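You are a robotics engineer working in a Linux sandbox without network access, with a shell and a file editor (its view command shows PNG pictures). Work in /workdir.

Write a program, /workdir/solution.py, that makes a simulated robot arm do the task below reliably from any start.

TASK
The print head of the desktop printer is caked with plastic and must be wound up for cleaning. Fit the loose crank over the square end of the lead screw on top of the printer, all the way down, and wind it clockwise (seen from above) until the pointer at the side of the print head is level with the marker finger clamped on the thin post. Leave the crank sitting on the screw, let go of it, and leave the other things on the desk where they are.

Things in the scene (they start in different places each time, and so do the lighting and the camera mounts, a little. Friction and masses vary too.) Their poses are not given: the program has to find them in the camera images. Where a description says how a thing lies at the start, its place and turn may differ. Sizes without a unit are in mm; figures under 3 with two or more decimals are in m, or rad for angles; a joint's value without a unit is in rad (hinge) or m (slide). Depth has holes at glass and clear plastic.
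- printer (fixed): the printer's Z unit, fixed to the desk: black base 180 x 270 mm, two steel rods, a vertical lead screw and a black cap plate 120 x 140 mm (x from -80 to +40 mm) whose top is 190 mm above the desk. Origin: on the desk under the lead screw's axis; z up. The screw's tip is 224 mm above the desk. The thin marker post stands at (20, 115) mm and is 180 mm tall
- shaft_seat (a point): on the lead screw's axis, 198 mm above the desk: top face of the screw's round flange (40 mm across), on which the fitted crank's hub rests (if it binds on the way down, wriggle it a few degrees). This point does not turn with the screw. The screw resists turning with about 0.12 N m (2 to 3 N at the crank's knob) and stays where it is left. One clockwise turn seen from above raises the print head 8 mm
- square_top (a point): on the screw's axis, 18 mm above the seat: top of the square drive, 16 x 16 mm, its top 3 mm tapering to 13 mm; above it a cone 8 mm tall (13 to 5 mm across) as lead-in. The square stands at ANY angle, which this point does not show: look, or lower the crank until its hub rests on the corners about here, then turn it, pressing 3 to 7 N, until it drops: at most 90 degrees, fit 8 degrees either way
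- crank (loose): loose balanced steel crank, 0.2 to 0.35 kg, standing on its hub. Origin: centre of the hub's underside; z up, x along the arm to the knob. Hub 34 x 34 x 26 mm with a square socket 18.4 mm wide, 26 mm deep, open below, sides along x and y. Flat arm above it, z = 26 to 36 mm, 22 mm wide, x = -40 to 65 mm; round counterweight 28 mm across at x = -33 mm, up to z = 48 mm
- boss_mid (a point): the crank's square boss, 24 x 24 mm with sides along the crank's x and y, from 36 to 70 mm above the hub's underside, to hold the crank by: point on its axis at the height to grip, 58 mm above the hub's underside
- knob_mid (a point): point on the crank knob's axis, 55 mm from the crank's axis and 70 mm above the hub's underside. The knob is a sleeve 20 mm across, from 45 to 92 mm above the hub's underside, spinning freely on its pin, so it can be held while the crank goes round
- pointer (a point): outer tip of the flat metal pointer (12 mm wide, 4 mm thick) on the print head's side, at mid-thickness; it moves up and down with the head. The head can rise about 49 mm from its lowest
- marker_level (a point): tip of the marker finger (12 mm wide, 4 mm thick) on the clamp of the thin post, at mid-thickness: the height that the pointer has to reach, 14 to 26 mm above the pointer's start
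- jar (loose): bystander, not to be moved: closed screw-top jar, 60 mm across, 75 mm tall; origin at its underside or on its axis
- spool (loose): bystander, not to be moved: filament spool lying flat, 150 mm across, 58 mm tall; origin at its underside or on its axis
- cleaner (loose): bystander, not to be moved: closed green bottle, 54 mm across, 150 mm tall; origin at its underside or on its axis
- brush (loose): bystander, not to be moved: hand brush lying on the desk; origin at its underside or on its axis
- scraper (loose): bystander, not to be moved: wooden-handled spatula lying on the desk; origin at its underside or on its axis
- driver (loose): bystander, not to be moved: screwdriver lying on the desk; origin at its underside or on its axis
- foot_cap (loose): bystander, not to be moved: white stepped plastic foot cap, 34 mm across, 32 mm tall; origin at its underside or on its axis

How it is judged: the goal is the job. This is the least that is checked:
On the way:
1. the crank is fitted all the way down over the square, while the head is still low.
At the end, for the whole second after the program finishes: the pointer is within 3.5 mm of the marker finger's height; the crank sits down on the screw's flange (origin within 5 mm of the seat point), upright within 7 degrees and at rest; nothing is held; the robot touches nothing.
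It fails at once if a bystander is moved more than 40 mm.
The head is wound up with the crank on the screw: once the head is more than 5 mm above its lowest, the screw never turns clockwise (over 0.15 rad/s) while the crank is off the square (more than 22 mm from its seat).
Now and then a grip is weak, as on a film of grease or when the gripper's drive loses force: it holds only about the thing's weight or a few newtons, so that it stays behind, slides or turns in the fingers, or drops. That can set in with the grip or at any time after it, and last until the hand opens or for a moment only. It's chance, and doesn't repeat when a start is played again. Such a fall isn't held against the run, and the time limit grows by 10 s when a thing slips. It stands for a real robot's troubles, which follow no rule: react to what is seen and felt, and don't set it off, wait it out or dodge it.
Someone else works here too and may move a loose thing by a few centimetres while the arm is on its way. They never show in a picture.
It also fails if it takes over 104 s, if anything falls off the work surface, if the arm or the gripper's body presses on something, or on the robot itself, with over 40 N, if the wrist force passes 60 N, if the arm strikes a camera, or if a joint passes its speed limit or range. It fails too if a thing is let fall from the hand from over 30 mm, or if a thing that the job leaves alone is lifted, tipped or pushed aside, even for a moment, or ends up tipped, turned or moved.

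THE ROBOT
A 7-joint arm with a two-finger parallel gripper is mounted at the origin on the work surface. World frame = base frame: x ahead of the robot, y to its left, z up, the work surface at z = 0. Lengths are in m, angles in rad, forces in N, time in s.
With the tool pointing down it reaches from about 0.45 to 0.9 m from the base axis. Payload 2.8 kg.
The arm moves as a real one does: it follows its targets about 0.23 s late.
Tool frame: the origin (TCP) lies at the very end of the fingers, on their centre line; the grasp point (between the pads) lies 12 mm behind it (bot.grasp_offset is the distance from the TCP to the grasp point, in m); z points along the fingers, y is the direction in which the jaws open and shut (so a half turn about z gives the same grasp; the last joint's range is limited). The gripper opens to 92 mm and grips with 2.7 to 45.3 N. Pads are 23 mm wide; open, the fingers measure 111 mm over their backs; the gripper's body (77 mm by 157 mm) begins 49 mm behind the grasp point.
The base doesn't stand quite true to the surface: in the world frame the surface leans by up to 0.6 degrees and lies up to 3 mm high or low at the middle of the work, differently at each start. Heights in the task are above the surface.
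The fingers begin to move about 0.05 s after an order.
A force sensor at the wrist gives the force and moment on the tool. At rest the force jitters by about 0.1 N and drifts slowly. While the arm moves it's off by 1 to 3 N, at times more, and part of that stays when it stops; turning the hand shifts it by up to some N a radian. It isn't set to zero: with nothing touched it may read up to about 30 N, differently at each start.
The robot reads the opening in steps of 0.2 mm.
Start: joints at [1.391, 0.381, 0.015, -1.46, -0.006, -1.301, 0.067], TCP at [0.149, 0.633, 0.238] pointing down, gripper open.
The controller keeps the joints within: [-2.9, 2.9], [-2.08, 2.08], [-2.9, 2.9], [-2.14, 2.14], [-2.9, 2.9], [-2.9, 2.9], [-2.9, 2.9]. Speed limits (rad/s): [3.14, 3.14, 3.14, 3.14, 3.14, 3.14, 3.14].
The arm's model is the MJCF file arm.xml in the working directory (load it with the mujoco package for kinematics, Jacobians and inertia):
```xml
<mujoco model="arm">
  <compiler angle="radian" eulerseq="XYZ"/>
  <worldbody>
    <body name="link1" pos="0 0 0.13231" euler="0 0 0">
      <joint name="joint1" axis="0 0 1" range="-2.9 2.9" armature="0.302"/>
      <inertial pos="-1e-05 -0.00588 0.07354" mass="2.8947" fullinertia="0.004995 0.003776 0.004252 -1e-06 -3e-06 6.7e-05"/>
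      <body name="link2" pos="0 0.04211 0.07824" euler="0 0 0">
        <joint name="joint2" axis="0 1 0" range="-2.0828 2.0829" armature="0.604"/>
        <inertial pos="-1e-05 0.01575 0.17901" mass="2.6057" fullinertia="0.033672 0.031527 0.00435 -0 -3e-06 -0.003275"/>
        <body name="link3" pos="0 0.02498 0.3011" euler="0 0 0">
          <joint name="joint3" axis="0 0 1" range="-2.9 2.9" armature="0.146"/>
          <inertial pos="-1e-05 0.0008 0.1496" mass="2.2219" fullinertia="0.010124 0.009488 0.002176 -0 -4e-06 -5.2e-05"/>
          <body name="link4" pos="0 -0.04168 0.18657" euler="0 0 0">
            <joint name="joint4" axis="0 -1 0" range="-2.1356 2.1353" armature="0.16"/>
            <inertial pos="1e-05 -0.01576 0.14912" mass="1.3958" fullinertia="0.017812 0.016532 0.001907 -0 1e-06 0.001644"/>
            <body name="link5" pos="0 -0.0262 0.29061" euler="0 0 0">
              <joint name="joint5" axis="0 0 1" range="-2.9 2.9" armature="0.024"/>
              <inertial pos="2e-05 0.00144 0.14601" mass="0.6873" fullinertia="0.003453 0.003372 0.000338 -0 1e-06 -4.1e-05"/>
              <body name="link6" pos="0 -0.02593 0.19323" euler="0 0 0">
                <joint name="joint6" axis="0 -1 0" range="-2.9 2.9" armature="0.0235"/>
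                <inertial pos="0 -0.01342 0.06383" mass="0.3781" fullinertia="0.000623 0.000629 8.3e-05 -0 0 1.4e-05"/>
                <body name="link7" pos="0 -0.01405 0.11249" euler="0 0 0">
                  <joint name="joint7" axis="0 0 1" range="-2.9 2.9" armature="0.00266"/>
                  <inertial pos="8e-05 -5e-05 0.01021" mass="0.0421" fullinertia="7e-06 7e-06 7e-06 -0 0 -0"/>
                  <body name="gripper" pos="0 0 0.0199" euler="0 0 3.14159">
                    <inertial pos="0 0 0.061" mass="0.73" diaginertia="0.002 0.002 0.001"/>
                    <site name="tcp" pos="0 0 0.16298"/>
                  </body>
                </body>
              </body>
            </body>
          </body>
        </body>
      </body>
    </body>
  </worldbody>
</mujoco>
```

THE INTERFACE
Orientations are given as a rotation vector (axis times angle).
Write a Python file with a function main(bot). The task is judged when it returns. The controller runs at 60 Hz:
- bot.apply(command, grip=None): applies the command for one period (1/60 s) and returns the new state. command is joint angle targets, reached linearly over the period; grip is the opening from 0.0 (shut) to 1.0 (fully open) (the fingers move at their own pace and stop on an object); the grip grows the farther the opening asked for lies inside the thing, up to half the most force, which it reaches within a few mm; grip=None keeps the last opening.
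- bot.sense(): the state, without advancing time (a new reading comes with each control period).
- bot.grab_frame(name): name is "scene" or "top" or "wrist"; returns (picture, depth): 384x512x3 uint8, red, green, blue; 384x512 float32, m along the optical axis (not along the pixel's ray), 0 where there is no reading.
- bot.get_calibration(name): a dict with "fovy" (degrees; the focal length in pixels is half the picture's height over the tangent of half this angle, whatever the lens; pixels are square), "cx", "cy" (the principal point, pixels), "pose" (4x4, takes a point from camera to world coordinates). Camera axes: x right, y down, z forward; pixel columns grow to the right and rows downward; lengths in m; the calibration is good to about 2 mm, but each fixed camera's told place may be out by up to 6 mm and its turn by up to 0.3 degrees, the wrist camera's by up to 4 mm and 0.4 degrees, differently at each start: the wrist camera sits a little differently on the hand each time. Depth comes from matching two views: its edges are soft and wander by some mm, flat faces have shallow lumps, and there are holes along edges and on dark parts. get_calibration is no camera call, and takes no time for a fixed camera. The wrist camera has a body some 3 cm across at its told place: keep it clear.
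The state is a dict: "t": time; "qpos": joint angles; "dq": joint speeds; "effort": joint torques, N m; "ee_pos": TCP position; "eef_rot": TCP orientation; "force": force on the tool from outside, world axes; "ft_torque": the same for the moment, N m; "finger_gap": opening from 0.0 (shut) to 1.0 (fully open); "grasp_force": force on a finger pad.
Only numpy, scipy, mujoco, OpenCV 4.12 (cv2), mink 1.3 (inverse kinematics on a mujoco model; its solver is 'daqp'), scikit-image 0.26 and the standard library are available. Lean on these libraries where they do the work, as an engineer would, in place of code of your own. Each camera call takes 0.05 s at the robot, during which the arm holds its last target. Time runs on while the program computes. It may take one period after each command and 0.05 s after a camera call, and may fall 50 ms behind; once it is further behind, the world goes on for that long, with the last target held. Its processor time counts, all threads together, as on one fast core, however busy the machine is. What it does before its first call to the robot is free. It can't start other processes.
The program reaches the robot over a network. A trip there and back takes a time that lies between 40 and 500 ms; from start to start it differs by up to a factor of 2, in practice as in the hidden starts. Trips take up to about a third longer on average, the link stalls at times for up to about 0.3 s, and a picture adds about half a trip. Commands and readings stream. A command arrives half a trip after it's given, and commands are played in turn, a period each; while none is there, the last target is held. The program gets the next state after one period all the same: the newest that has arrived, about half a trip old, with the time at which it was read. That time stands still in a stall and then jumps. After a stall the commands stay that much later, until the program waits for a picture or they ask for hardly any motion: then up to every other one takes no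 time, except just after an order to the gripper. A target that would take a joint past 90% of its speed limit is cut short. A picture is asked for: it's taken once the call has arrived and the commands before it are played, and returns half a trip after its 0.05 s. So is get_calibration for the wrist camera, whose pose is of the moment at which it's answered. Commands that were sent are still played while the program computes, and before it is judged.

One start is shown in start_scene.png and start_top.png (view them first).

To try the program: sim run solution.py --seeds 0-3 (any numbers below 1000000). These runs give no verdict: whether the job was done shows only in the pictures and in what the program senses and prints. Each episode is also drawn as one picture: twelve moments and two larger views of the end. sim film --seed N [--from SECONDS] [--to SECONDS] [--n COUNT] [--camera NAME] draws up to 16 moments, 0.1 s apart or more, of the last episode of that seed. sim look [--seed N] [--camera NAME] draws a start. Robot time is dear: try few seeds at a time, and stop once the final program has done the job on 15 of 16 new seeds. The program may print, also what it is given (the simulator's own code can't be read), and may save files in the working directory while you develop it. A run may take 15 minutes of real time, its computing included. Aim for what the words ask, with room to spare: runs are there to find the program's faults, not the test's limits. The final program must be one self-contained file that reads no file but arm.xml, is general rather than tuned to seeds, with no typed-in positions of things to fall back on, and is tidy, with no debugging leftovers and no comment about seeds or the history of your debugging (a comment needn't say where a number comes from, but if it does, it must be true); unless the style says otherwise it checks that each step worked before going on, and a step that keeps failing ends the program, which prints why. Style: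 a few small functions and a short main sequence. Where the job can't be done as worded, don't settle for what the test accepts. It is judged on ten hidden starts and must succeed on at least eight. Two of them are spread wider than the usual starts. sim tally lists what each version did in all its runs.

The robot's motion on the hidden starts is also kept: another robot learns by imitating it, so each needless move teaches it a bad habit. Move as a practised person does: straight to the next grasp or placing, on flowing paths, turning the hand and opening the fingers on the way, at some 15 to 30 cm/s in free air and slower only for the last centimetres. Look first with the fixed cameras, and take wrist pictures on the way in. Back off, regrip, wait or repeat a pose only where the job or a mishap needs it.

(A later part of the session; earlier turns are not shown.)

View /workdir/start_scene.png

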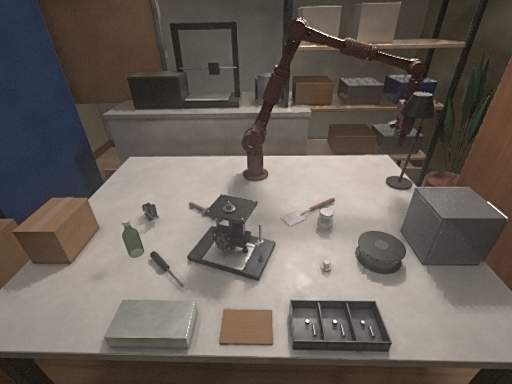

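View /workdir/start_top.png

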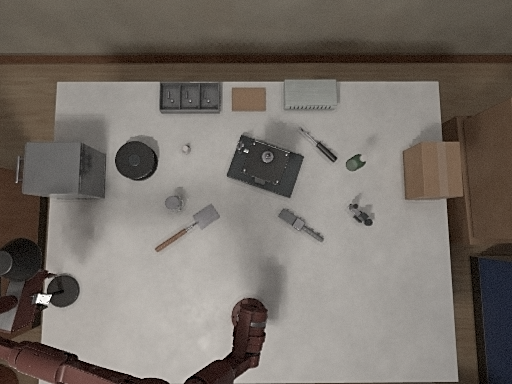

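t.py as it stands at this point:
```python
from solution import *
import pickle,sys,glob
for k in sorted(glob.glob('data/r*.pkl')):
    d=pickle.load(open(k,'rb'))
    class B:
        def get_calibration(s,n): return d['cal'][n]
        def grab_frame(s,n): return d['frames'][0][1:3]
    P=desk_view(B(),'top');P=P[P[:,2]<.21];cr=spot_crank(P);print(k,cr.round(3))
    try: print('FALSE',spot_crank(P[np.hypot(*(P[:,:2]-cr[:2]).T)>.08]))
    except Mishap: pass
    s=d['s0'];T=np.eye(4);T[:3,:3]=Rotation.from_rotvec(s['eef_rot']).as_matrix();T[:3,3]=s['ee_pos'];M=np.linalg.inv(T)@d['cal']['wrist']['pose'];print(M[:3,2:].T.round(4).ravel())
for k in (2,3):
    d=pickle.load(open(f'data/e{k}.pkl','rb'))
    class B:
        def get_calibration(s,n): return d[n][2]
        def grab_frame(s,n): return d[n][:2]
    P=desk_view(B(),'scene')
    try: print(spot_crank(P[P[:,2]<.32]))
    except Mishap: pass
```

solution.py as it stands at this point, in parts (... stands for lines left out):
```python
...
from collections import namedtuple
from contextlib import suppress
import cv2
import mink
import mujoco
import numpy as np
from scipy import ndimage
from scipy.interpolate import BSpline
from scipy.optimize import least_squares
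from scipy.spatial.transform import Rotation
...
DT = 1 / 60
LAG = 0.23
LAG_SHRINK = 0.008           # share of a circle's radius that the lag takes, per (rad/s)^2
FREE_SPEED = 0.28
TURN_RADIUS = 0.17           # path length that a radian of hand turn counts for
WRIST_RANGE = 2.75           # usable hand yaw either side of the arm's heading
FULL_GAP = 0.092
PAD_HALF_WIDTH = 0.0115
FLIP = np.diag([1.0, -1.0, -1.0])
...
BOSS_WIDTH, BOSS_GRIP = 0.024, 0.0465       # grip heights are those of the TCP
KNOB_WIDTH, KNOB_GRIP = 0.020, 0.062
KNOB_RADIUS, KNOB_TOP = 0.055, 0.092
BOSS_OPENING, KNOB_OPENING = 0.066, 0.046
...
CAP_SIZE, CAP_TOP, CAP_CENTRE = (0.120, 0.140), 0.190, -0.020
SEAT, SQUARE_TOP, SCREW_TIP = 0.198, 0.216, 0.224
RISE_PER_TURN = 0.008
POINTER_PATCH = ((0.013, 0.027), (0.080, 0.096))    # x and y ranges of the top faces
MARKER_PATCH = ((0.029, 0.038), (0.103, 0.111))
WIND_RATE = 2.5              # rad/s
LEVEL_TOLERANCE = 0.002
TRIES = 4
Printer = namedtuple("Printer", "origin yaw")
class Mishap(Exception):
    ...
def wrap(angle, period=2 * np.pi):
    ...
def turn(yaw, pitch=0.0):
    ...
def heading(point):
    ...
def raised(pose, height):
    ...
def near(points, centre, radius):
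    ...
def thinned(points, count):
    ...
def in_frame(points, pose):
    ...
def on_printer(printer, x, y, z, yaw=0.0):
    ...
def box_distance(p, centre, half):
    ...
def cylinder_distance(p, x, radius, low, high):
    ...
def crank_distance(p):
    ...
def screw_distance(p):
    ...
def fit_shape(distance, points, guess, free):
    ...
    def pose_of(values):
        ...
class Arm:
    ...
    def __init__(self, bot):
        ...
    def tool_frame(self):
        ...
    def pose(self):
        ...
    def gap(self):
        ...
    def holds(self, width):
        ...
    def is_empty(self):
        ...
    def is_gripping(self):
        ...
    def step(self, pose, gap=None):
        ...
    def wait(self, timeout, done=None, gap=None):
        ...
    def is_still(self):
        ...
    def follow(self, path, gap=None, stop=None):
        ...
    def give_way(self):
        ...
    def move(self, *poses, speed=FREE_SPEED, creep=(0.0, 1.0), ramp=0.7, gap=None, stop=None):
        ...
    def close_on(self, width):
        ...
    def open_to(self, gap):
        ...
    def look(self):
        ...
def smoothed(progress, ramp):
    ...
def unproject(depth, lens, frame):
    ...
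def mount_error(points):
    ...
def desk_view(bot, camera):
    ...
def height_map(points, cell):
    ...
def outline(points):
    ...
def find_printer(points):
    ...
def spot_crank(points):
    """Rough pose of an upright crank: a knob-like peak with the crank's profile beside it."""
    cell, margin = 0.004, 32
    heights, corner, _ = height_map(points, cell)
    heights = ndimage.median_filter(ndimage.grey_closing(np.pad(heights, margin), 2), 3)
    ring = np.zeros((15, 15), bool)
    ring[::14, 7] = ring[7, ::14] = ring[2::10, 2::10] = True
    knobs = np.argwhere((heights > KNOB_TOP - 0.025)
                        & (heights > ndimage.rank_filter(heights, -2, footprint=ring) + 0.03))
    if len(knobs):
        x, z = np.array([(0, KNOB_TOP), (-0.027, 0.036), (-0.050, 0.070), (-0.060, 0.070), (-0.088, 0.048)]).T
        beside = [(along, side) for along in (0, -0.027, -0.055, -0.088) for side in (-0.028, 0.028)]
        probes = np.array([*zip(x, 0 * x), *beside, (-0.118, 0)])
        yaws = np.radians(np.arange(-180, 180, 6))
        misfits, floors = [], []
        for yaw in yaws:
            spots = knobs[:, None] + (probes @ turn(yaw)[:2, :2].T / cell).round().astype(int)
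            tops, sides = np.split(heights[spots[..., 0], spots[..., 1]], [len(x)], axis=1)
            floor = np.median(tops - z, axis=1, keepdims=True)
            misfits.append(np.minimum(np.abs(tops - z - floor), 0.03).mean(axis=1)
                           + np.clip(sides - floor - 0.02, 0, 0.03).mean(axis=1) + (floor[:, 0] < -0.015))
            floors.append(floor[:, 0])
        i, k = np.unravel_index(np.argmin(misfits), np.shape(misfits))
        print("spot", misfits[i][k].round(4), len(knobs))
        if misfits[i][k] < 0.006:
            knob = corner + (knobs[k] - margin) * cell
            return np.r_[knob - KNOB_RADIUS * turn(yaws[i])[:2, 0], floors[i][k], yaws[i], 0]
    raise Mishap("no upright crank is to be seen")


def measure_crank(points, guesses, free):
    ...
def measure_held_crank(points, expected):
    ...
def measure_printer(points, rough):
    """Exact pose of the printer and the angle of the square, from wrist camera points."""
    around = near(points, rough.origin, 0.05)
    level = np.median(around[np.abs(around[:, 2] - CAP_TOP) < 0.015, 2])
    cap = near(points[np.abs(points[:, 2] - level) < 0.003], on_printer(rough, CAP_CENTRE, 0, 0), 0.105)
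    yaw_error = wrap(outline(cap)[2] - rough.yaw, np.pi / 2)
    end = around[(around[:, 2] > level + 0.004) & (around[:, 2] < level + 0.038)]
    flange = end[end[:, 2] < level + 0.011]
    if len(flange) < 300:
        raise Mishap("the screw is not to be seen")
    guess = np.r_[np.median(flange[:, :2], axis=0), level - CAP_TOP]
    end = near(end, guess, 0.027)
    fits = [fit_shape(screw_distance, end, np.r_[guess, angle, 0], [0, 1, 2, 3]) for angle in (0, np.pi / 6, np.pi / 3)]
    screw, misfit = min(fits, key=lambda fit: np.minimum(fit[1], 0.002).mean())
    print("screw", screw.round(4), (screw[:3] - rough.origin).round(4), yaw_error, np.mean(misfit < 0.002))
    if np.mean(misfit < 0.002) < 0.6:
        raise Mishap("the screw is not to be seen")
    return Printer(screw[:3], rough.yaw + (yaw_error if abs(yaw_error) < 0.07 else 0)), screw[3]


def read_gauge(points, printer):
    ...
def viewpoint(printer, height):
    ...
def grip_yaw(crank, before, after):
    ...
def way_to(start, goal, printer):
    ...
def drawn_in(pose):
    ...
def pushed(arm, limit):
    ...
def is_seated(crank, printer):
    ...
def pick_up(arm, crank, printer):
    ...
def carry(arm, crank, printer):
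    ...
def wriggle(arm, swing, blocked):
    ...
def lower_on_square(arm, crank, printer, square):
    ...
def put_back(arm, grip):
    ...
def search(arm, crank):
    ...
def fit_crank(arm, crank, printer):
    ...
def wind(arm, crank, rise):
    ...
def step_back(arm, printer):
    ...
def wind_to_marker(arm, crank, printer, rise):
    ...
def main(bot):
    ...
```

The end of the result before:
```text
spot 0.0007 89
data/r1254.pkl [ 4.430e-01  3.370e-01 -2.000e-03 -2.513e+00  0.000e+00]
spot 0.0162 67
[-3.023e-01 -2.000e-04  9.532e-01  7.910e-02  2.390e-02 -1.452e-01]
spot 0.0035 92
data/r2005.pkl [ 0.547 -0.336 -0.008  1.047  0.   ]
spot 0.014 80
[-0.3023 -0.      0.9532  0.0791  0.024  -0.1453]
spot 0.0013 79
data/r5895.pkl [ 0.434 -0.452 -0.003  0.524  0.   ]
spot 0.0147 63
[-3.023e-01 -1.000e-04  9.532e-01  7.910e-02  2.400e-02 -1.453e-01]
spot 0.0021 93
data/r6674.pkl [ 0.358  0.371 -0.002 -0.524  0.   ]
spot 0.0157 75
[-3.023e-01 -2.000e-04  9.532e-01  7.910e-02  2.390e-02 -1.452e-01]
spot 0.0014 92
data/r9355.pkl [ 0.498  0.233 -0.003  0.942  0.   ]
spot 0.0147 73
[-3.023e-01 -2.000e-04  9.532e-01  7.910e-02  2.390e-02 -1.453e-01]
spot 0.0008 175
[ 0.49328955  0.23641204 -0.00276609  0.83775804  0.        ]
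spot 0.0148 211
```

```bash
cd /workdir; sed -i 's/misfits\[i\]\[k\] < 0.006/misfits[i][k] < 0.009/' solution.py; cat solution.py rec.py > dev.py; sim run dev.py --seeds 5-12 > o.txt; grep -v -e patch -e 'drawn' o.txt | cut -c1-200
```

```text
seed 5: ran (26.41 s, 0.28 s of it while the program computed)
  peaks (forces smoothed over 0.04 s; joint_speed as a share of its limit): {'wrist_N': 6.95, 'joint_speed': 0.25}
  printed:
    PIC top 0.52 dq 0.002
    spot 0.0018 91
    PIC wrist 6.12 dq 0.012
    mount [0.0023 0.0006 0.    ]
    spot 0.0001 153
    crank [ 0.5877 -0.3541 -0.0041  2.4586  0.    ] [ 0.0073  0.0022 -0.0014  0.0501  0.    ] 8266 0.9433962264150944
    moved [ 0.0049  0.0014 -0.0856  0.0501  0.    ]
    PIC wrist 11.42 dq 0.025
    screw [0.5799 0.1427 0.0006 0.5265 0.    ] [-0.0006  0.0013  0.0006] 0.008502674412295352 0.9849397590361446
    crank [ 0.5447  0.1962  0.241   3.3372 -0.0077] [-0.0015 -0.0023  0.001  -0.0047 -0.0077] 11164 0.9555873925501432
    PIC wrist 14.32 dq 0.002
    fit [ 0.0002 -0.0008  0.0006 -0.0005 -0.0005]
    crank [0.5803 0.1419 0.1991 3.6649 0.0025] [ 0.0002 -0.     -0.     -0.0026  0.003 ] 11868 0.9613733905579399
    rise 0.020564095744266306
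    PIC wrist 24.97 dq 0.027
    crank [0.5786 0.1401 0.1984 0.1778 0.    ] [-0.0013 -0.0026 -0.0002  0.3491  0.    ] 10274 0.9547445255474453
    done: the crank is seated, the pointer is -0.0 mm from the marker
    saved data/r9785.pkl
seed 6: ran (26.56 s, 0.29 s of it while the program computed)
  peaks (forces smoothed over 0.04 s; joint_speed as a share of its limit): {'wrist_N': 5.99, 'joint_speed': 0.33}
  printed:
    PIC top 0.33 dq 0.003
    spot 0.0023 102
    PIC wrist 5.77 dq 0.023
    mount [-0.0005  0.0007  0.    ]
    spot 0.0001 161
    crank [ 0.4678 -0.3737  0.0053  0.1833  0.    ] [ 0.0023 -0.007  -0.0015  0.0785  0.    ] 7787 0.9445300462249615
    moved [-0.0004 -0.0047 -0.077  -0.0262  0.    ]
    PIC wrist 10.85 dq 0.009
    screw [0.6305 0.0538 0.0063 1.1993 0.    ] [0.0002 0.0025 0.0063] -0.0017263941766438862 0.9826839826839827
    crank [0.5926 0.1056 0.2414 0.2773 0.0068] [0.0009 0.0001 0.0014 0.0002 0.0068] 16937 0.9542772861356932
    PIC wrist 13.97 dq 0.005
    fit [ 0.0003 -0.      0.0006  0.     -0.0013]
    crank [ 0.6307  0.0538  0.2048 -0.3762  0.0032] [-0.0002  0.0001 -0.     -0.0047  0.0046] 17109 0.9518248175182482
    rise 0.021378433730750518
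    PIC wrist 25.07 dq 0.037
    crank [0.6301 0.0532 0.2041 1.7485 0.    ] [-0.0004 -0.0006 -0.0003  1.853   0.    ] 10052 0.9538002980625931
    done: the crank is seated, the pointer is +0.2 mm from the marker
    saved data/r352.pkl
seed 7: ran (23.64 s, 0.28 s of it while the program computed)
  peaks (forces smoothed over 0.04 s; joint_speed as a share of its limit): {'wrist_N': 8.01, 'joint_speed': 0.36}
  printed:
    PIC top 0.31 dq 0.002
    spot 0.0015 104
    PIC wrist 5.21 dq 0.041
    PIC wrist 5.45 dq 0.015
    mount [-0.0009 -0.0017  0.    ]
    spot 0.0002 156
    crank [ 0.4544 -0.2518  0.002  -2.2474  0.    ] [ 0.007  -0.0024 -0.0012 -0.0483  0.    ] 8489 0.9433384379785605
    moved [-0.0004 -0.0013 -0.0816  0.0564  0.    ]
    PIC wrist 9.81 dq 0.032
    screw [ 0.6125 -0.0587  0.0047  0.9172  0.    ] [0.0002 0.0018 0.0047] -0.032395357289995985 0.985632183908046
    crank [ 0.5789 -0.0043  0.2402 -2.947   0.0066] [-0.0001 -0.0015  0.0002  0.0129  0.0066] 12256 0.9647577092511013
    PIC wrist 13.09 dq 0.003
    fit [-0.      0.      0.0003  0.0001 -0.    ]
    crank [ 0.6123 -0.0585  0.203  -2.2347  0.001 ] [-0.0001  0.0001 -0.     -0.0103  0.001 ] 12386 0.9550072568940493
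    rise 0.014536615018018034
    PIC wrist 22.21 dq 0.018
    crank [ 0.611  -0.0592  0.2013  5.2595  0.    ] [-0.0014 -0.0005 -0.0014  5.4902  0.    ] 11098 0.9567723342939481
    done: the crank is seated, the pointer is -0.3 mm from the marker
    saved data/r8145.pkl
seed 8: ran (25.45 s, 0.27 s of it while the program computed)
  peaks (forces smoothed over 0.04 s; joint_speed as a share of its limit): {'wrist_N': 9.36, 'joint_speed': 0.46}; upsets: ['crank was moved 16 mm at 4.9 s']
  printed:
    PIC top 0.4 dq 0.001
    spot 0.0034 103
    PIC wrist 5.38 dq 0.029
    mount [-0.0013 -0.0019  0.    ]
    spot 0.0001 150
    crank [ 0.5004 -0.2194  0.0008 -1.5372  0.    ] [ 0.0056  0.0012 -0.0013 -0.0712  0.    ] 7957 0.9442771084337349
    moved [ 0.0121  0.012  -0.0803 -0.0712  0.    ]
    PIC wrist 10.24 dq 0.02
    screw [ 0.5566  0.037   0.0028 -0.2647  0.    ] [-0.0011  0.0046  0.0028] -0.04890309446490715 0.9657228017883756
    crank [ 0.5212  0.0879  0.2421 -2.8679 -0.0005] [ 0.0013  0.0007  0.0021  0.0119 -0.0005] 12362 0.9650655021834061
    PIC wrist 13.33 dq 0.001
    fit [ 0.     -0.0001  0.0001 -0.0001 -0.0002]
    crank [ 0.5566  0.0369  0.2009 -3.4079 -0.003 ] [-0.0001  0.      0.     -0.0014 -0.0028] 12257 0.9676945668135095
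    rise 0.019766671976876024
    PIC wrist 23.98 dq 0.012
    crank [0.556  0.0377 0.2001 0.0227 0.    ] [-0.0006  0.0007 -0.0007  0.1899  0.    ] 10180 0.9484536082474226
    done: the crank is seated, the pointer is +0.3 mm from the marker
    saved data/r3370.pkl
seed 9: ran (24.08 s, 0.13 s of it while the program computed)
  peaks (forces smoothed over 0.04 s; joint_speed as a share of its limit): {'wrist_N': 5.9, 'joint_speed': 0.22}; upsets: ['crank was moved 22 mm at 2.5 s']
  printed:
    PIC top 0.32 dq 0.001
    spot 0.0026 75
    PIC wrist 3.33 dq 0.014
    mount [-0.0007  0.001   0.    ]
    spot 0.0001 132
    crank [0.4677 0.2858 0.0008 1.0343 0.    ] [-0.0004 -0.0002 -0.0015 -0.0129  0.    ] 8272 0.9289855072463769
    moved [-0.0268 -0.0114 -0.0798 -0.0129  0.    ]
    PIC wrist 7.7 dq 0.01
    screw [0.6758 0.0158 0.0008 0.9555 0.    ] [-0.0047 -0.0026  0.0008] -0.036340197944189634 0.9830769230769231
    crank [0.6234 0.0567 0.2401 0.6241 0.0008] [-0.002   0.0009  0.0001 -0.0075  0.0008] 16441 0.956268221574344
    PIC wrist 10.57 dq 0.004
    fit [ 0.0001  0.0011  0.0001  0.0013 -0.0006]
    crank [0.6759 0.0166 0.199  0.9607 0.0032] [ 0.     -0.0002  0.0001  0.0039  0.0039] 16689 0.9439655172413793
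    rise 0.024958908818276948
    PIC wrist 22.66 dq 0.036
    crank [0.6735 0.0164 0.1979 0.3379 0.    ] [-0.0023  0.0006 -0.0009  0.1226  0.    ] 10435 0.9554597701149425
    done: the crank is seated, the pointer is -0.2 mm from the marker
    saved data/r9804.pkl
seed 10: ran (23.76 s, 0.19 s of it while the program computed)
  peaks (forces smoothed over 0.04 s; joint_speed as a share of its limit): {'wrist_N': 7.51, 'joint_speed': 0.26}
  printed:
    PIC top 0.31 dq 0.002
    spot 0.0031 78
    PIC wrist 3.49 dq 0.032
    mount [-0.0031 -0.0031  0.    ]
    spot 0.0002 162
    crank [ 0.5107  0.2653  0.0017 -1.3699  0.    ] [ 0.0025  0.0005 -0.0015 -0.1132  0.    ] 9096 0.9457142857142857
    moved [-0.0038  0.0008 -0.0757 -0.0085  0.    ]
    PIC wrist 8.37 dq 0.034
    screw [ 0.6298 -0.1096  0.     -0.1731  0.    ] [0.0013 0.0025 0.    ] 0.0428208340093299 0.9733542319749217
    crank [ 0.6037 -0.0472  0.2407 -3.0729  0.0064] [0.0009 0.0035 0.0007 0.0142 0.0064] 12151 0.9600591715976331
    PIC wrist 11.12 dq 0.002
    fit [ 0.0001 -0.0001  0.0006  0.     -0.0006]
    crank [ 0.63   -0.1095  0.1987 -3.3178 -0.0001] [ 0.0001  0.0002  0.0001 -0.0031  0.0005] 12446 0.9508670520231214
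    rise 0.022160462125376548
    PIC wrist 22.3 dq 0.009
    crank [ 0.6295 -0.1089  0.1981  4.5841  0.    ] [-0.0003  0.0007  0.0001  4.8668  0.    ] 10735 0.9552906110283159
    done: the crank is seated, the pointer is +0.1 mm from the marker
    saved data/r7587.pkl
seed 11: ran (22.04 s, 0.25 s of it while the program computed)
  peaks (forces smoothed over 0.04 s; joint_speed as a share of its limit): {'wrist_N': 9.28, 'joint_speed': 0.31}
  printed:
    PIC top 0.26 dq 0.002
    spot 0.0036 73
    PIC wrist 3.46 dq 0.032
    mount [-0.0042  0.0005  0.    ]
    spot 0.0001 140
    crank [ 0.5611  0.2904 -0.0039  2.087   0.    ] [ 0.0051  0.0036 -0.0012 -0.0074  0.    ] 7472 0.9338235294117647
    moved [ 0.0127  0.0001 -0.0865  0.0973  0.    ]
    PIC wrist 8.65 dq 0.035
    screw [ 0.4414 -0.113  -0.0026  0.4978  0.    ] [ 0.006   0.0003 -0.0026] 0.0003544667410890767 0.9849624060150376
    crank [ 0.4158 -0.0496  0.2407 -0.0138  0.0035] [ 0.002   0.0008  0.0007 -0.0022  0.0035] 16954 0.9720176730486009
    PIC wrist 11.65 dq 0.01
    fit [ 0.0002  0.0009  0.0004  0.0008 -0.0009]
    crank [ 0.4427 -0.1121  0.1957  0.5007 -0.016 ] [ 0.0011  0.     -0.0001  0.0021 -0.0152] 17264 0.9507959479015919
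    rise 0.014795560645482417
    PIC wrist 20.33 dq 0.068
    PIC wrist 20.62 dq 0.005
    crank [ 0.4418 -0.1111  0.1954  1.5109  0.    ] [ 0.0004  0.0019 -0.0001  1.9021  0.    ] 10345 0.9536231884057971
    done: the crank is seated, the pointer is -0.5 mm from the marker
    saved data/r4592.pkl
seed 12: ran (23.53 s, 0.2 s of it while the program computed)
  peaks (forces smoothed over 0.04 s; joint_speed as a share of its limit): {'wrist_N': 9.31, 'joint_speed': 0.35}
  printed:
    PIC top 0.34 dq 0.001
    spot 0.0016 96
    PIC wrist 3.39 dq 0.011
    mount [ 0.0008 -0.0008  0.    ]
    spot 0.0001 171
    crank [0.4266 0.3285 0.0036 0.1197 0.    ] [ 0.0019 -0.0008 -0.0016  0.015   0.    ] 8361 0.9497847919655668
    moved [-0.0007  0.0017 -0.0796  0.015   0.    ]
    PIC wrist 7.76 dq 0.016
    screw [ 0.5061 -0.0127  0.0059 -0.8286  0.    ] [-0.0007 -0.0009  0.0059] 0.003294596584537235 0.9854439592430859
    crank [ 0.476   0.0487  0.2396  0.113  -0.0012] [-0.0018  0.0005 -0.0004  0.0039 -0.0012] 16470 0.9577874818049491
    PIC wrist 10.96 dq 0.006
    fit [-0.     -0.0002  0.0004 -0.0004  0.0002]
    crank [ 0.5065 -0.013   0.2044  0.7537 -0.0016] [ 0.0004 -0.0002  0.      0.012  -0.0018] 16923 0.9542097488921714
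    rise 0.02118395114391329
    PIC wrist 21.81 dq 0.045
    PIC wrist 22.09 dq 0.035
    crank [ 0.5055 -0.0131  0.2038  3.1013  0.    ] [-0.0006 -0.0005 -0.0001  3.3689  0.    ] 10235 0.9546120058565154
    done: the crank is seated, the pointer is -0.3 mm from the marker
    saved data/r9847.pkl
8 run
```

```bash
cd /workdir; cat > t.py <<'E'
from solution import *
import solution as S
S.print=lambda *a:None
import pickle,sys,glob
np.set_printoptions(precision=3,suppress=True,linewidth=200)
for k,t,c in ((6674,2.5,(.356,.37)),(1254,2.0,(.4425,.337)),(3370,4.9,(.488,-.231)),(9804,2.5,(.494,.297))):
    d=pickle.load(open(f'data/r{k}.pkl','rb'));T=[l[2]['t'] for l in d['log']];p=d['log'][np.searchsorted(T,t)][2]['ee_pos'];print(k,p-[*c,0],np.linalg.norm(p-[*c,.04]))
def pts(d,f):
    s=d['s0'];T=np.eye(4);T[:3,:3]=Rotation.from_rotvec(s['eef_rot']).as_matrix();T[:3,3]=s['ee_pos'];M=np.linalg.inv(T)@d['cal']['wrist']['pose']
    s=f[3];T[:3,:3]=Rotation.from_rotvec(s['eef_rot']).as_matrix();T[:3,3]=s['ee_pos'];return unproject(f[2],d['cal']['wrist'],T@M)
o=[]
for k in sorted(glob.glob('data/r*.pkl')):
    d=pickle.load(open(k,'rb'))
    class B:
        def get_calibration(s,n): return d['cal'][n]
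        def grab_frame(s,n): return d['frames'][0][1:3]
    P=desk_view(B(),'top');pr=find_printer(P)
    f=[f for f in d['frames'] if f[3]['grasp_force']>5][0];P=pts(d,f);p2,_=measure_printer(P,pr)
    r=[]
    for Q in (P,pts(d,d['frames'][-1])):
        cap=near(Q[np.abs(Q[:,2]-p2.origin[2]-.19)<.003],on_printer(pr,-.02,0,0),.105);c,sd,y=outline(cap);r+=[wrap(y-pr.yaw,np.pi/2),*sd]
    print(k,round(pr.yaw,2),np.array(r))
    L=in_frame(P,on_printer(p2,0,0,0));L=L[(abs(L[:,0]-.025)<.03)&(abs(L[:,1]-.1)<.03)&(L[:,2]>.07)&(L[:,2]<.115)]
    im=np.zeros((300,300,3),np.uint8);im[((.055-L[:,0])*5000).astype(int),((L[:,1]-.07)*5000).astype(int)]=cv2.applyColorMap(((L[:,2]-.07)/.045*255).astype(np.uint8),cv2.COLORMAP_TURBO)[:,0];im=cv2.dilate(im,np.ones((3,3)))
    for (x0,x1),(y0,y1) in (POINTER_PATCH,MARKER_PATCH): cv2.rectangle(im,(int((y0-.07)*5000),int((.055-x0)*5000)),(int((y1-.07)*5000),int((.055-x1)*5000)),(255,255,255))
    o.append(im)
o+=[im*0]*(-len(o)%5);cv2.imwrite('v.png',np.vstack([np.hstack(o[i:i+5]) for i in range(0,len(o),5)]))
E
python t.py
```

View /workdir/v.png

```text
6674 [-0.106  0.039  0.174] 0.175120794928269
1254 [-0.2    0.086  0.197] 0.267932978572552
3370 [0.006 0.023 0.173] 0.13500713668157896
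9804 [-0.117  0.045  0.161] 0.17417171207635623
data/r1254.pkl 0.06 [-0.002  0.139  0.146 -0.008  0.118  0.138]
data/r2005.pkl -0.32 [-0.013  0.12   0.139 -0.02   0.139  0.163]
data/r3370.pkl -0.12 [-0.049  0.134  0.149 -0.041  0.139  0.145]
data/r352.pkl -0.1 [-0.002  0.118  0.147  0.007  0.127  0.14 ]
data/r4592.pkl -0.39 [0.    0.119 0.142 0.006 0.121 0.139]
data/r5895.pkl 0.2 [-0.003  0.119  0.139  0.002  0.119  0.139]
data/r6674.pkl -0.34 [0.018 0.118 0.174 0.021 0.129 0.138]
data/r7587.pkl -0.33 [0.044 0.119 0.16  0.051 0.119 0.138]
data/r8145.pkl -0.2 [-0.037  0.119  0.153 -0.022  0.133  0.142]
data/r9355.pkl -0.42 [0.031 0.119 0.139 0.031 0.118 0.139]
data/r9785.pkl -0.18 [ 0.008  0.126  0.139 -0.007  0.138  0.139]
data/r9804.pkl 0.25 [-0.036  0.13   0.139 -0.046  0.137  0.138]
data/r9847.pkl -0.27 [0.003 0.118 0.158 0.007 0.124 0.138]
```

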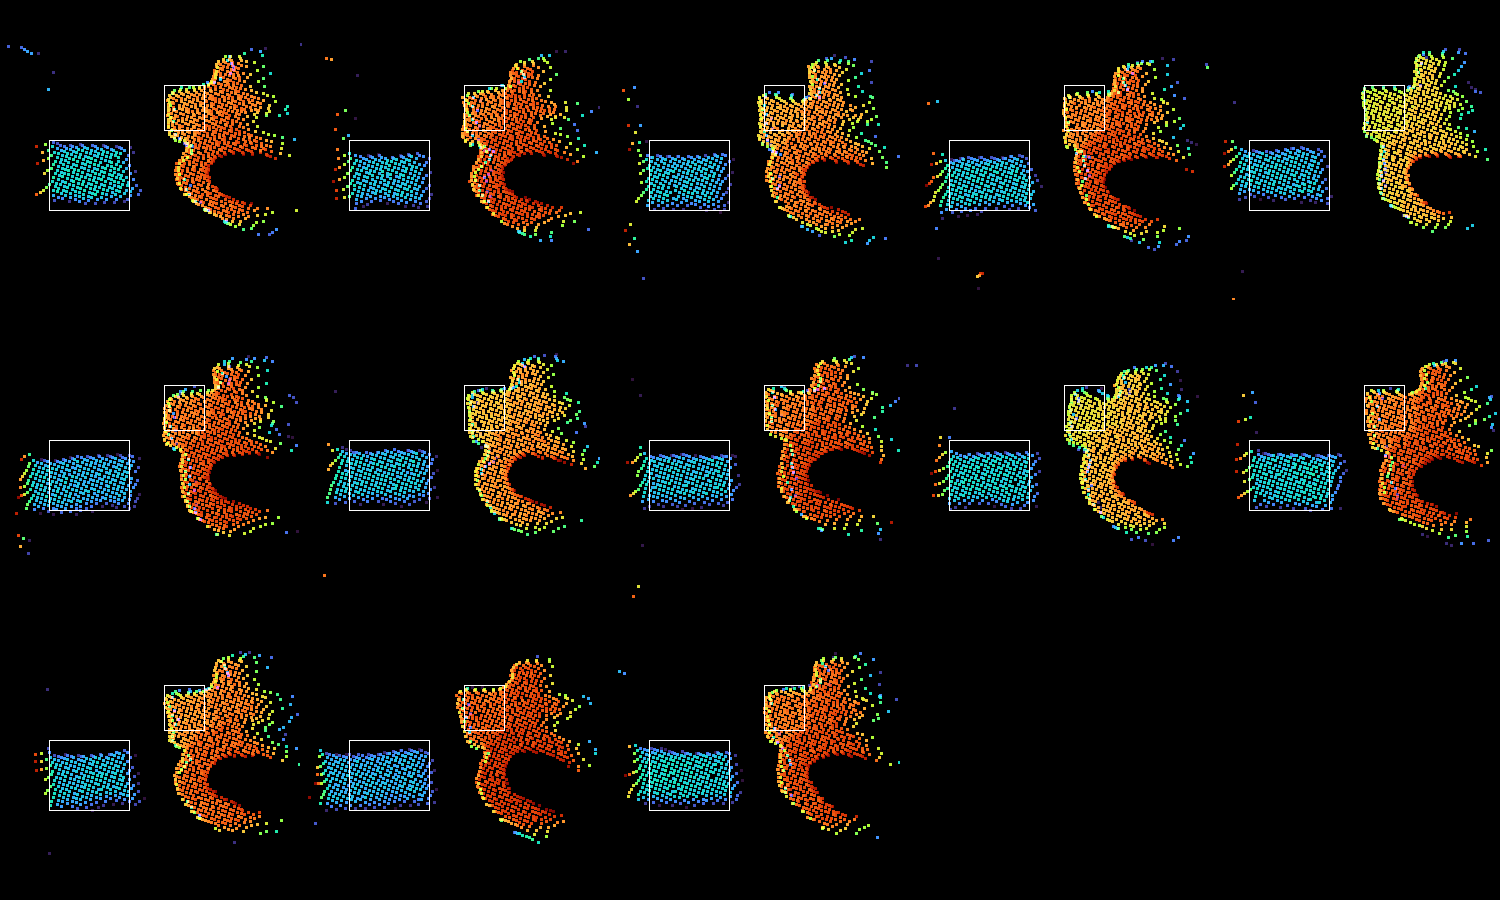

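```bash
cd /workdir; cat ed.py > e1.py; cat >> e1.py <<'E'
rep("""    yaw_error = wrap(outline(cap)[2] - rough.yaw, np.pi / 2)
""","""    heights, _, cells = height_map(cap, 0.002)
    cap = cap[ndimage.binary_opening(heights > 0, iterations=3)[cells]]
    yaw_error = wrap(outline(cap)[2] - rough.yaw, np.pi / 2)
""")
rep("rough.yaw + (yaw_error if abs(yaw_error) < 0.07 else 0))","rough.yaw + yaw_error)")
rep("""    if np.mean(misfit < 0.002) < 0.6:
        raise Mishap("the screw""","""    if np.mean(misfit < 0.002) < 0.7 or abs(yaw_error) > 0.2:
        raise Mishap("the screw""")
open('solution.py','w').write(s)
E
python e1.py
sed -i 's/c,sd,y=outline(cap)/h,_,ce=height_map(cap,.002);cap=cap[ndimage.binary_opening(h>0,iterations=3)[ce]];c,sd,y=outline(cap)/' t.py; python t.py | tail -13
cat > fa.py <<'E'

_ap=Rec.apply; F={'a':0,'b':0,'n':0}
def ap(s,q,g=None):
    st=s.b.sense(); gap=st['finger_gap']*92
    if F['a']==0 and st['grasp_force']>10: F['a']=1; F['z']=st['ee_pos'][2]
    if F['a']==1:
        g=28/92
        if st['ee_pos'][2]>F['z']+.02: F['a']=2; g=0.
    if F['b']==0 and st['grasp_force']>10 and abs(gap-19.6)<1:
        F['n']+=1
        if F['n']>150: F['b']=1; F['n']=0
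    if F['b']==1:
        g=23/92; F['n']+=1
        if F['n']>50 or g is None: F['b']=2; g=0.
    return _ap(s,q,g)
Rec.apply=ap
E
cat > fb.py <<'E'

_mp=measure_printer
def measure_printer(p,r):
    a,b=_mp(p,r); return a,b+.6
_pu=pick_up
def pick_up(arm,c,p):
    c=_pu(arm,c,p); arm.wait(.5,gap=.04); arm.move(raised(arm.target,.011)); arm.wait(.4); arm.close_on(.024); return c-[0,0,-.011,0,0]
E
cat > fc.py <<'E'

_mp=measure_printer; N=[0]
def measure_printer(p,r):
    a,b=_mp(p,r); N[0]+=1
    return (a._replace(origin=a.origin+[.013,0,0]) if N[0]==1 else a._replace(origin=a.origin+[.003,.003,0])),b
E
for f in a b c; do cat solution.py rec.py f$f.py > dev$f.py; done
sim run deva.py --seeds 13 | grep -v patch; sim run devb.py --seeds 14| grep -v patch; sim run devc.py --seeds 15| grep -v patch
```

```text
data/r1254.pkl 0.06 [-0.002  0.119  0.139 -0.008  0.118  0.138]
data/r2005.pkl -0.32 [-0.013  0.12   0.139 -0.02   0.119  0.139]
data/r3370.pkl -0.12 [-0.049  0.119  0.138 -0.041  0.118  0.139]
data/r352.pkl -0.1 [-0.002  0.118  0.139  0.009  0.119  0.137]
data/r4592.pkl -0.39 [-0.002  0.119  0.139  0.017  0.119  0.139]
data/r5895.pkl 0.2 [-0.004  0.119  0.139  0.002  0.119  0.138]
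data/r6674.pkl -0.34 [0.018 0.118 0.138 0.01  0.118 0.138]
data/r7587.pkl -0.33 [0.048 0.119 0.138 0.052 0.119 0.138]
data/r8145.pkl -0.2 [-0.023  0.119  0.139 -0.025  0.119  0.138]
data/r9355.pkl -0.42 [0.031 0.119 0.139 0.026 0.118 0.138]
data/r9785.pkl -0.18 [ 0.005  0.119  0.139 -0.007  0.118  0.138]
data/r9804.pkl 0.25 [-0.031  0.119  0.138 -0.037  0.117  0.138]
data/r9847.pkl -0.27 [0.003 0.118 0.139 0.007 0.118 0.138]
seed 13: ran (34.18 s, 0.27 s of it while the program computed)
  peaks (forces smoothed over 0.04 s; joint_speed as a share of its limit): {'wrist_N': 21.63, 'joint_speed': 0.35}; upsets: ['crank was moved 32 mm at 2.2 s']
  printed:
    PIC top 0.28 dq 0.001
    spot 0.0024 81
    PIC wrist 3.53 dq 0.021
    mount [-0.0009  0.0014  0.    ]
    spot 0.0001 157
    crank [0.5356 0.4044 0.0033 2.8798 0.    ] [ 0.0046  0.0001 -0.0015  0.0524  0.    ] 9145 0.9464831804281345
    moved [-0.0267 -0.0368 -0.0722  0.0524  0.    ]
    mishap: the crank slipped from the fingers
    PIC wrist 7.49 dq 0.003
    spot 0.0002 205
    PIC wrist 8.96 dq 0.009
    spot 0.0001 151
    crank [0.5351 0.4045 0.0028 2.8942 0.    ] [ 0.0021  0.0022 -0.0017  0.0668  0.    ] 8270 0.9434782608695652
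    moved [-0.0016  0.0013 -0.0877  0.0668  0.    ]
    PIC wrist 13.34 dq 0.058
    PIC wrist 13.77 dq 0.008
    screw [0.5547 0.0476 0.0025 0.7604 0.    ] [-0.0027 -0.0039  0.0025] -0.025867816300157997 0.9850523168908819
    crank [ 0.523   0.1105  0.2411  3.359  -0.0055] [ 0.0001  0.002   0.0011  0.0141 -0.0055] 12862 0.9601181683899557
    PIC wrist 16.78 dq 0.002
    fit [ 0.0002  0.0004  0.0007  0.0003 -0.0015]
    crank [ 0.5551  0.0478  0.2011  3.8976 -0.0003] [ 0.0001 -0.0002 -0.     -0.0047  0.0012] 13232 0.9354375896700143
    rise 0.020400328220618547
    mishap: the knob slipped in the fingers
    PIC wrist 23.27 dq 0.059
    PIC wrist 23.52 dq 0.008
    crank [0.5551 0.0485 0.2006 5.3589 0.    ] [0.0003 0.0008 0.0001 5.5615 0.    ] 11566 0.960352422907489
    rise 0.0144097054290407
    PIC wrist 32.73 dq 0.013
    crank [0.5545 0.0488 0.2007 0.4071 0.    ] [-0.0003  0.0011  0.0002  0.6097  0.    ] 9368 0.9402985074626866
    done: the crank is seated, the pointer is -0.3 mm from the marker
    saved data/r2793.pkl
seed 13 drawn, picture: /workdir/pics/film_19_13.png
1 run
seed 14: ran (35.63 s, 0.25 s of it while the program computed)
  peaks (forces smoothed over 0.04 s; joint_speed as a share of its limit): {'wrist_N': 17.46, 'joint_speed': 0.36}
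  printed:
    PIC top 0.28 dq 0.001
    spot 0.0012 98
    PIC wrist 3.36 dq 0.02
    mount [-0.0024  0.0004  0.    ]
    spot 0.0001 142
    crank [ 0.5365  0.3995  0.0008 -0.8532  0.    ] [-0.0004  0.001  -0.0013  0.0893  0.    ] 8469 0.9447852760736196
    moved [ 0.0073 -0.0025 -0.082  -0.0154  0.    ]
    PIC wrist 9.87 dq 0.026
    screw [0.6248 0.1027 0.0018 0.3685 0.    ] [ 0.0013 -0.0075  0.0018] -0.013219032834285604 0.9701726844583988
    crank [ 0.5683  0.1469  0.2311 -2.4696 -0.0037] [ 0.0012  0.0013 -0.0088  0.0035 -0.0037] 11820 0.9540229885057471
    PIC wrist 22.08 dq 0.001
    fit [ 0.0005  0.0005  0.0013  0.6728 -0.0009]
    crank [ 0.6245  0.104   0.2012 -1.492   0.0052] [-0.0008  0.0007  0.0002  0.0083  0.0061] 12048 0.9567164179104478
    rise 0.02287280328479538
    PIC wrist 33.86 dq 0.059
    PIC wrist 34.16 dq 0.015
    crank [0.6245 0.1032 0.2004 5.8095 0.    ] [-0.0003  0.0004  0.0006  5.5342  0.    ] 11372 0.9551569506726457
    done: the crank is seated, the pointer is -0.1 mm from the marker
    saved data/r1163.pkl
seed 14 drawn, picture: /workdir/pics/film_20_14.png
1 run
seed 15: ran (46.49 s, 0.23 s of it while the program computed)
  peaks (forces smoothed over 0.04 s; joint_speed as a share of its limit): {'wrist_N': 18.38, 'joint_speed': 0.35}
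  printed:
    PIC top 0.34 dq 0.001
    spot 0.0017 83
    PIC wrist 3.99 dq 0.015
    mount [-0.0001 -0.0042  0.    ]
    spot 0.0002 136
    crank [ 0.5777  0.3153  0.0041 -0.7275  0.    ] [-0.0029 -0.0042 -0.0016  0.1102  0.    ] 8729 0.9389880952380952
    moved [ 0.0045  0.0007 -0.0773  0.0055  0.    ]
    PIC wrist 8.51 dq 0.068
    PIC wrist 8.9 dq 0.014
    screw [ 0.5231 -0.0211  0.0014  1.2882  0.    ] [-0.0004 -0.0029  0.0014] -0.04118911520943769 0.9666160849772383
    crank [0.4978 0.0462 0.2406 0.0578 0.0091] [-0.      0.0029  0.0006  0.004   0.0091] 16768 0.977110157367668
    PIC wrist 17.07 dq 0.001
    fit [-0.001  -0.0015  0.0018 -0.0026  0.0011]
    crank [ 0.5318 -0.0175  0.2076 -0.3566  0.0589] [-0.0033  0.0051  0.0064 -0.0715  0.0578] 15815 0.563953488372093
    mishap: the crank is not where it was expected
    PIC wrist 24.2 dq 0.006
    spot 0.0003 169
    PIC wrist 25.42 dq 0.01
    spot 0.0002 140
    crank [ 0.57    0.3253  0.0048 -0.7269  0.    ] [ 0.0049  0.005  -0.0014 -0.0986  0.    ] 7781 0.9429892141756548
    moved [ 0.0063  0.0013 -0.0876 -0.0986  0.    ]
    PIC wrist 29.93 dq 0.043
    PIC wrist 30.38 dq 0.008
    screw [ 0.5222 -0.0214  0.0017 -0.3341  0.    ] [-0.014  -0.0004  0.0003] -0.0038402782918942613 0.965964343598055
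    crank [0.5139 0.0441 0.2413 0.0181 0.0115] [ 0.0009  0.0027 -0.0002  0.0055  0.0115] 16868 0.9614814814814815
    PIC wrist 33.26 dq 0.003
    fit [-0.0005 -0.0019  0.0006 -0.0005 -0.0006]
    crank [ 0.5244 -0.0202  0.2004 -0.3327  0.0048] [-0.0003  0.0001  0.      0.0019  0.0053] 16973 0.96759941089838
    rise 0.023527581955775395
    PIC wrist 44.98 dq 0.017
    crank [ 0.5219 -0.0211  0.1992  0.2877  0.    ] [-0.0033 -0.0027 -0.0004  0.659   0.    ] 8891 0.9532163742690059
    done: the crank is seated, the pointer is +0.9 mm from the marker
    saved data/r9746.pkl
seed 15 drawn, picture: /workdir/pics/film_21_15.png
1 run
```

```bash
cd /workdir; cat > t.py <<'E'
from solution import *
import solution as S
S.print=lambda *a:None
import pickle,sys,glob
np.set_printoptions(precision=3,suppress=True,linewidth=200)
for k in sorted(glob.glob('data/r*.pkl')):
    d=pickle.load(open(k,'rb'))
    class B:
        def get_calibration(s,n): return d['cal'][n]
        def grab_frame(s,n): return d['frames'][0][1:3]
    P=desk_view(B(),'top');pr=find_printer(P);cr=spot_crank(P[P[:,2]<.21])
    b=P[(abs(P[:,2]-.15)<.012)&(P[:,1]<-.25)&(P[:,1]>-.56)&(P[:,0]>.45)&(np.hypot(*(P[:,:2]-pr.origin[:2]).T)>.13)];bc=np.median(b,0)
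    a=np.linspace(0,6.3,16);bot=np.vstack([np.c_[bc[0]+r*np.cos(a),bc[1]+r*np.sin(a),a*0+z] for r,z in((.027,.06),(.027,.09),(.027,.115),(.015,.15))])
    oth=P[(P[:,2]>.04)&(P[:,2]<.215)&(np.hypot(*(P[:,:2]-cr[:2]).T)>.085)&(np.hypot(*(P[:,:2]-pr.origin[:2]).T)>.11)&(P[:,0]>.3)][::3]
    oth=np.vstack([oth,on_printer(pr,.02,.115,.18)[:3]])
    res=[]
    for O in (bot,oth):
        m=np.ones(3)
        for q,g,s in d['log'][::4]:
            L=(O-s['ee_pos'])@Rotation.from_rotvec(s['eef_rot']).as_matrix()
            body=min(box_distance(L,(0,0,-.11),(.0385,.0785,.05)).min(),np.linalg.norm(L-[.079,.024,-.145],axis=1).min()-.02)
            fing=box_distance(L,(0,0,-.03),(.012,s['finger_gap']*.046+.01,.03)).min()
            ck=box_distance(L,(0,0,.0),(.065,.017,.0465)).min() if s['grasp_force']>5 and s['finger_gap']>.24 and s['ee_pos'][2]>.06 else 1
            m=np.minimum(m,[body,fing,ck])
        res.append(m)
    print(k,'crank',cr[[0,1,3]],'pr',pr.origin[:2],'bottle',bc[:2],*res)
d=pickle.load(open('data/r9785.pkl','rb'));T=np.array([l[2]['t'] for l in d['log']]);X=np.array([l[2]['ee_pos'] for l in d['log']]);G=np.array([l[2]['finger_gap'] for l in d['log']])
t=np.arange(0,T[-1],.05);Y=np.array([np.interp(t,T,c) for c in X.T]).T;v=np.linalg.norm(np.gradient(Y,.05,axis=0),axis=1)
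im=np.zeros((420,1700,3),np.uint8);im[::100]=60;im[:,::60]=60
for y,c in ((v,(0,255,0)),(Y[:,2],(255,128,0)),(np.interp(t,T,G)*.1,(0,0,255))): cv2.polylines(im,[np.c_[t*60,400-y*1000].astype(np.int32)],False,c)
cv2.imwrite('v.png',im)
E
python t.py
```

View /workdir/v.png

```text
data/r1163.pkl crank [ 0.529  0.402 -0.838] pr [0.623 0.11 ] bottle [ 0.572 -0.38 ] [0.409 0.416 0.404] [0.045 0.035 0.053]
data/r1254.pkl crank [ 0.443  0.337 -2.513] pr [ 0.593 -0.087] bottle [ 0.622 -0.46 ] [0.303 0.311 0.3  ] [0.099 0.091 0.048]
data/r2005.pkl crank [ 0.547 -0.336  1.047] pr [0.503 0.1  ] bottle [ 0.635 -0.457] [0.033 0.074 0.089] [0.048 0.089 0.053]
data/r2793.pkl crank [0.562 0.441 2.827] pr [0.557 0.051] bottle [ 0.64  -0.377] [0.321 0.351 0.371] [0.054 0.08  0.05 ]
data/r3370.pkl crank [ 0.488 -0.231 -1.466] pr [0.558 0.032] bottle [ 0.592 -0.439] [0.155 0.181 0.146] [0.128 0.09  0.066]
data/r352.pkl crank [ 0.468 -0.369  0.209] pr [0.63  0.051] bottle [ 0.584 -0.413] [0.036 0.066 0.034] [0.04  0.074 0.051]
data/r4592.pkl crank [0.548 0.29  1.99 ] pr [ 0.435 -0.113] bottle [ 0.627 -0.442] [0.284 0.308 0.343] [0.04  0.043 0.041]
data/r5895.pkl crank [ 0.434 -0.452  0.524] pr [ 0.585 -0.086] bottle [ 0.571 -0.385] [0.058 0.064 0.053] [0.065 0.07  0.059]
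data/r6674.pkl crank [ 0.358  0.371 -0.524] pr [ 0.544 -0.097] bottle [ 0.673 -0.421] [0.255 0.265 0.3  ] [0.127 0.091 0.067]
data/r7587.pkl crank [ 0.515  0.264 -1.361] pr [ 0.629 -0.112] bottle [ 0.59  -0.395] [0.218 0.212 0.257] [0.077 0.087 0.065]
data/r8145.pkl crank [ 0.455 -0.25  -2.304] pr [ 0.612 -0.06 ] bottle [ 0.64  -0.413] [0.14  0.164 0.202] [0.146 0.095 0.053]
data/r9355.pkl crank [0.498 0.233 0.942] pr [ 0.512 -0.042] bottle [ 0.656 -0.445] [0.333 0.36  0.36 ] [0.102 0.094 0.062]
data/r9746.pkl crank [ 0.573  0.315 -0.733] pr [ 0.523 -0.018] bottle [ 0.613 -0.389] [0.281 0.307 0.316] [0.05  0.029 0.056]
data/r9785.pkl crank [ 0.583 -0.356  2.409] pr [0.581 0.141] bottle [ 0.651 -0.468] [0.031 0.081 0.039] [0.038 0.089 0.058]
data/r9804.pkl crank [0.495 0.297 1.047] pr [0.681 0.018] bottle [ 0.663 -0.403] [0.326 0.348 0.341] [0.118 0.09  0.061]
data/r9847.pkl crank [0.427 0.327 0.105] pr [ 0.507 -0.012] bottle [ 0.597 -0.398] [0.297 0.325 0.338] [0.128 0.096 0.057]
```

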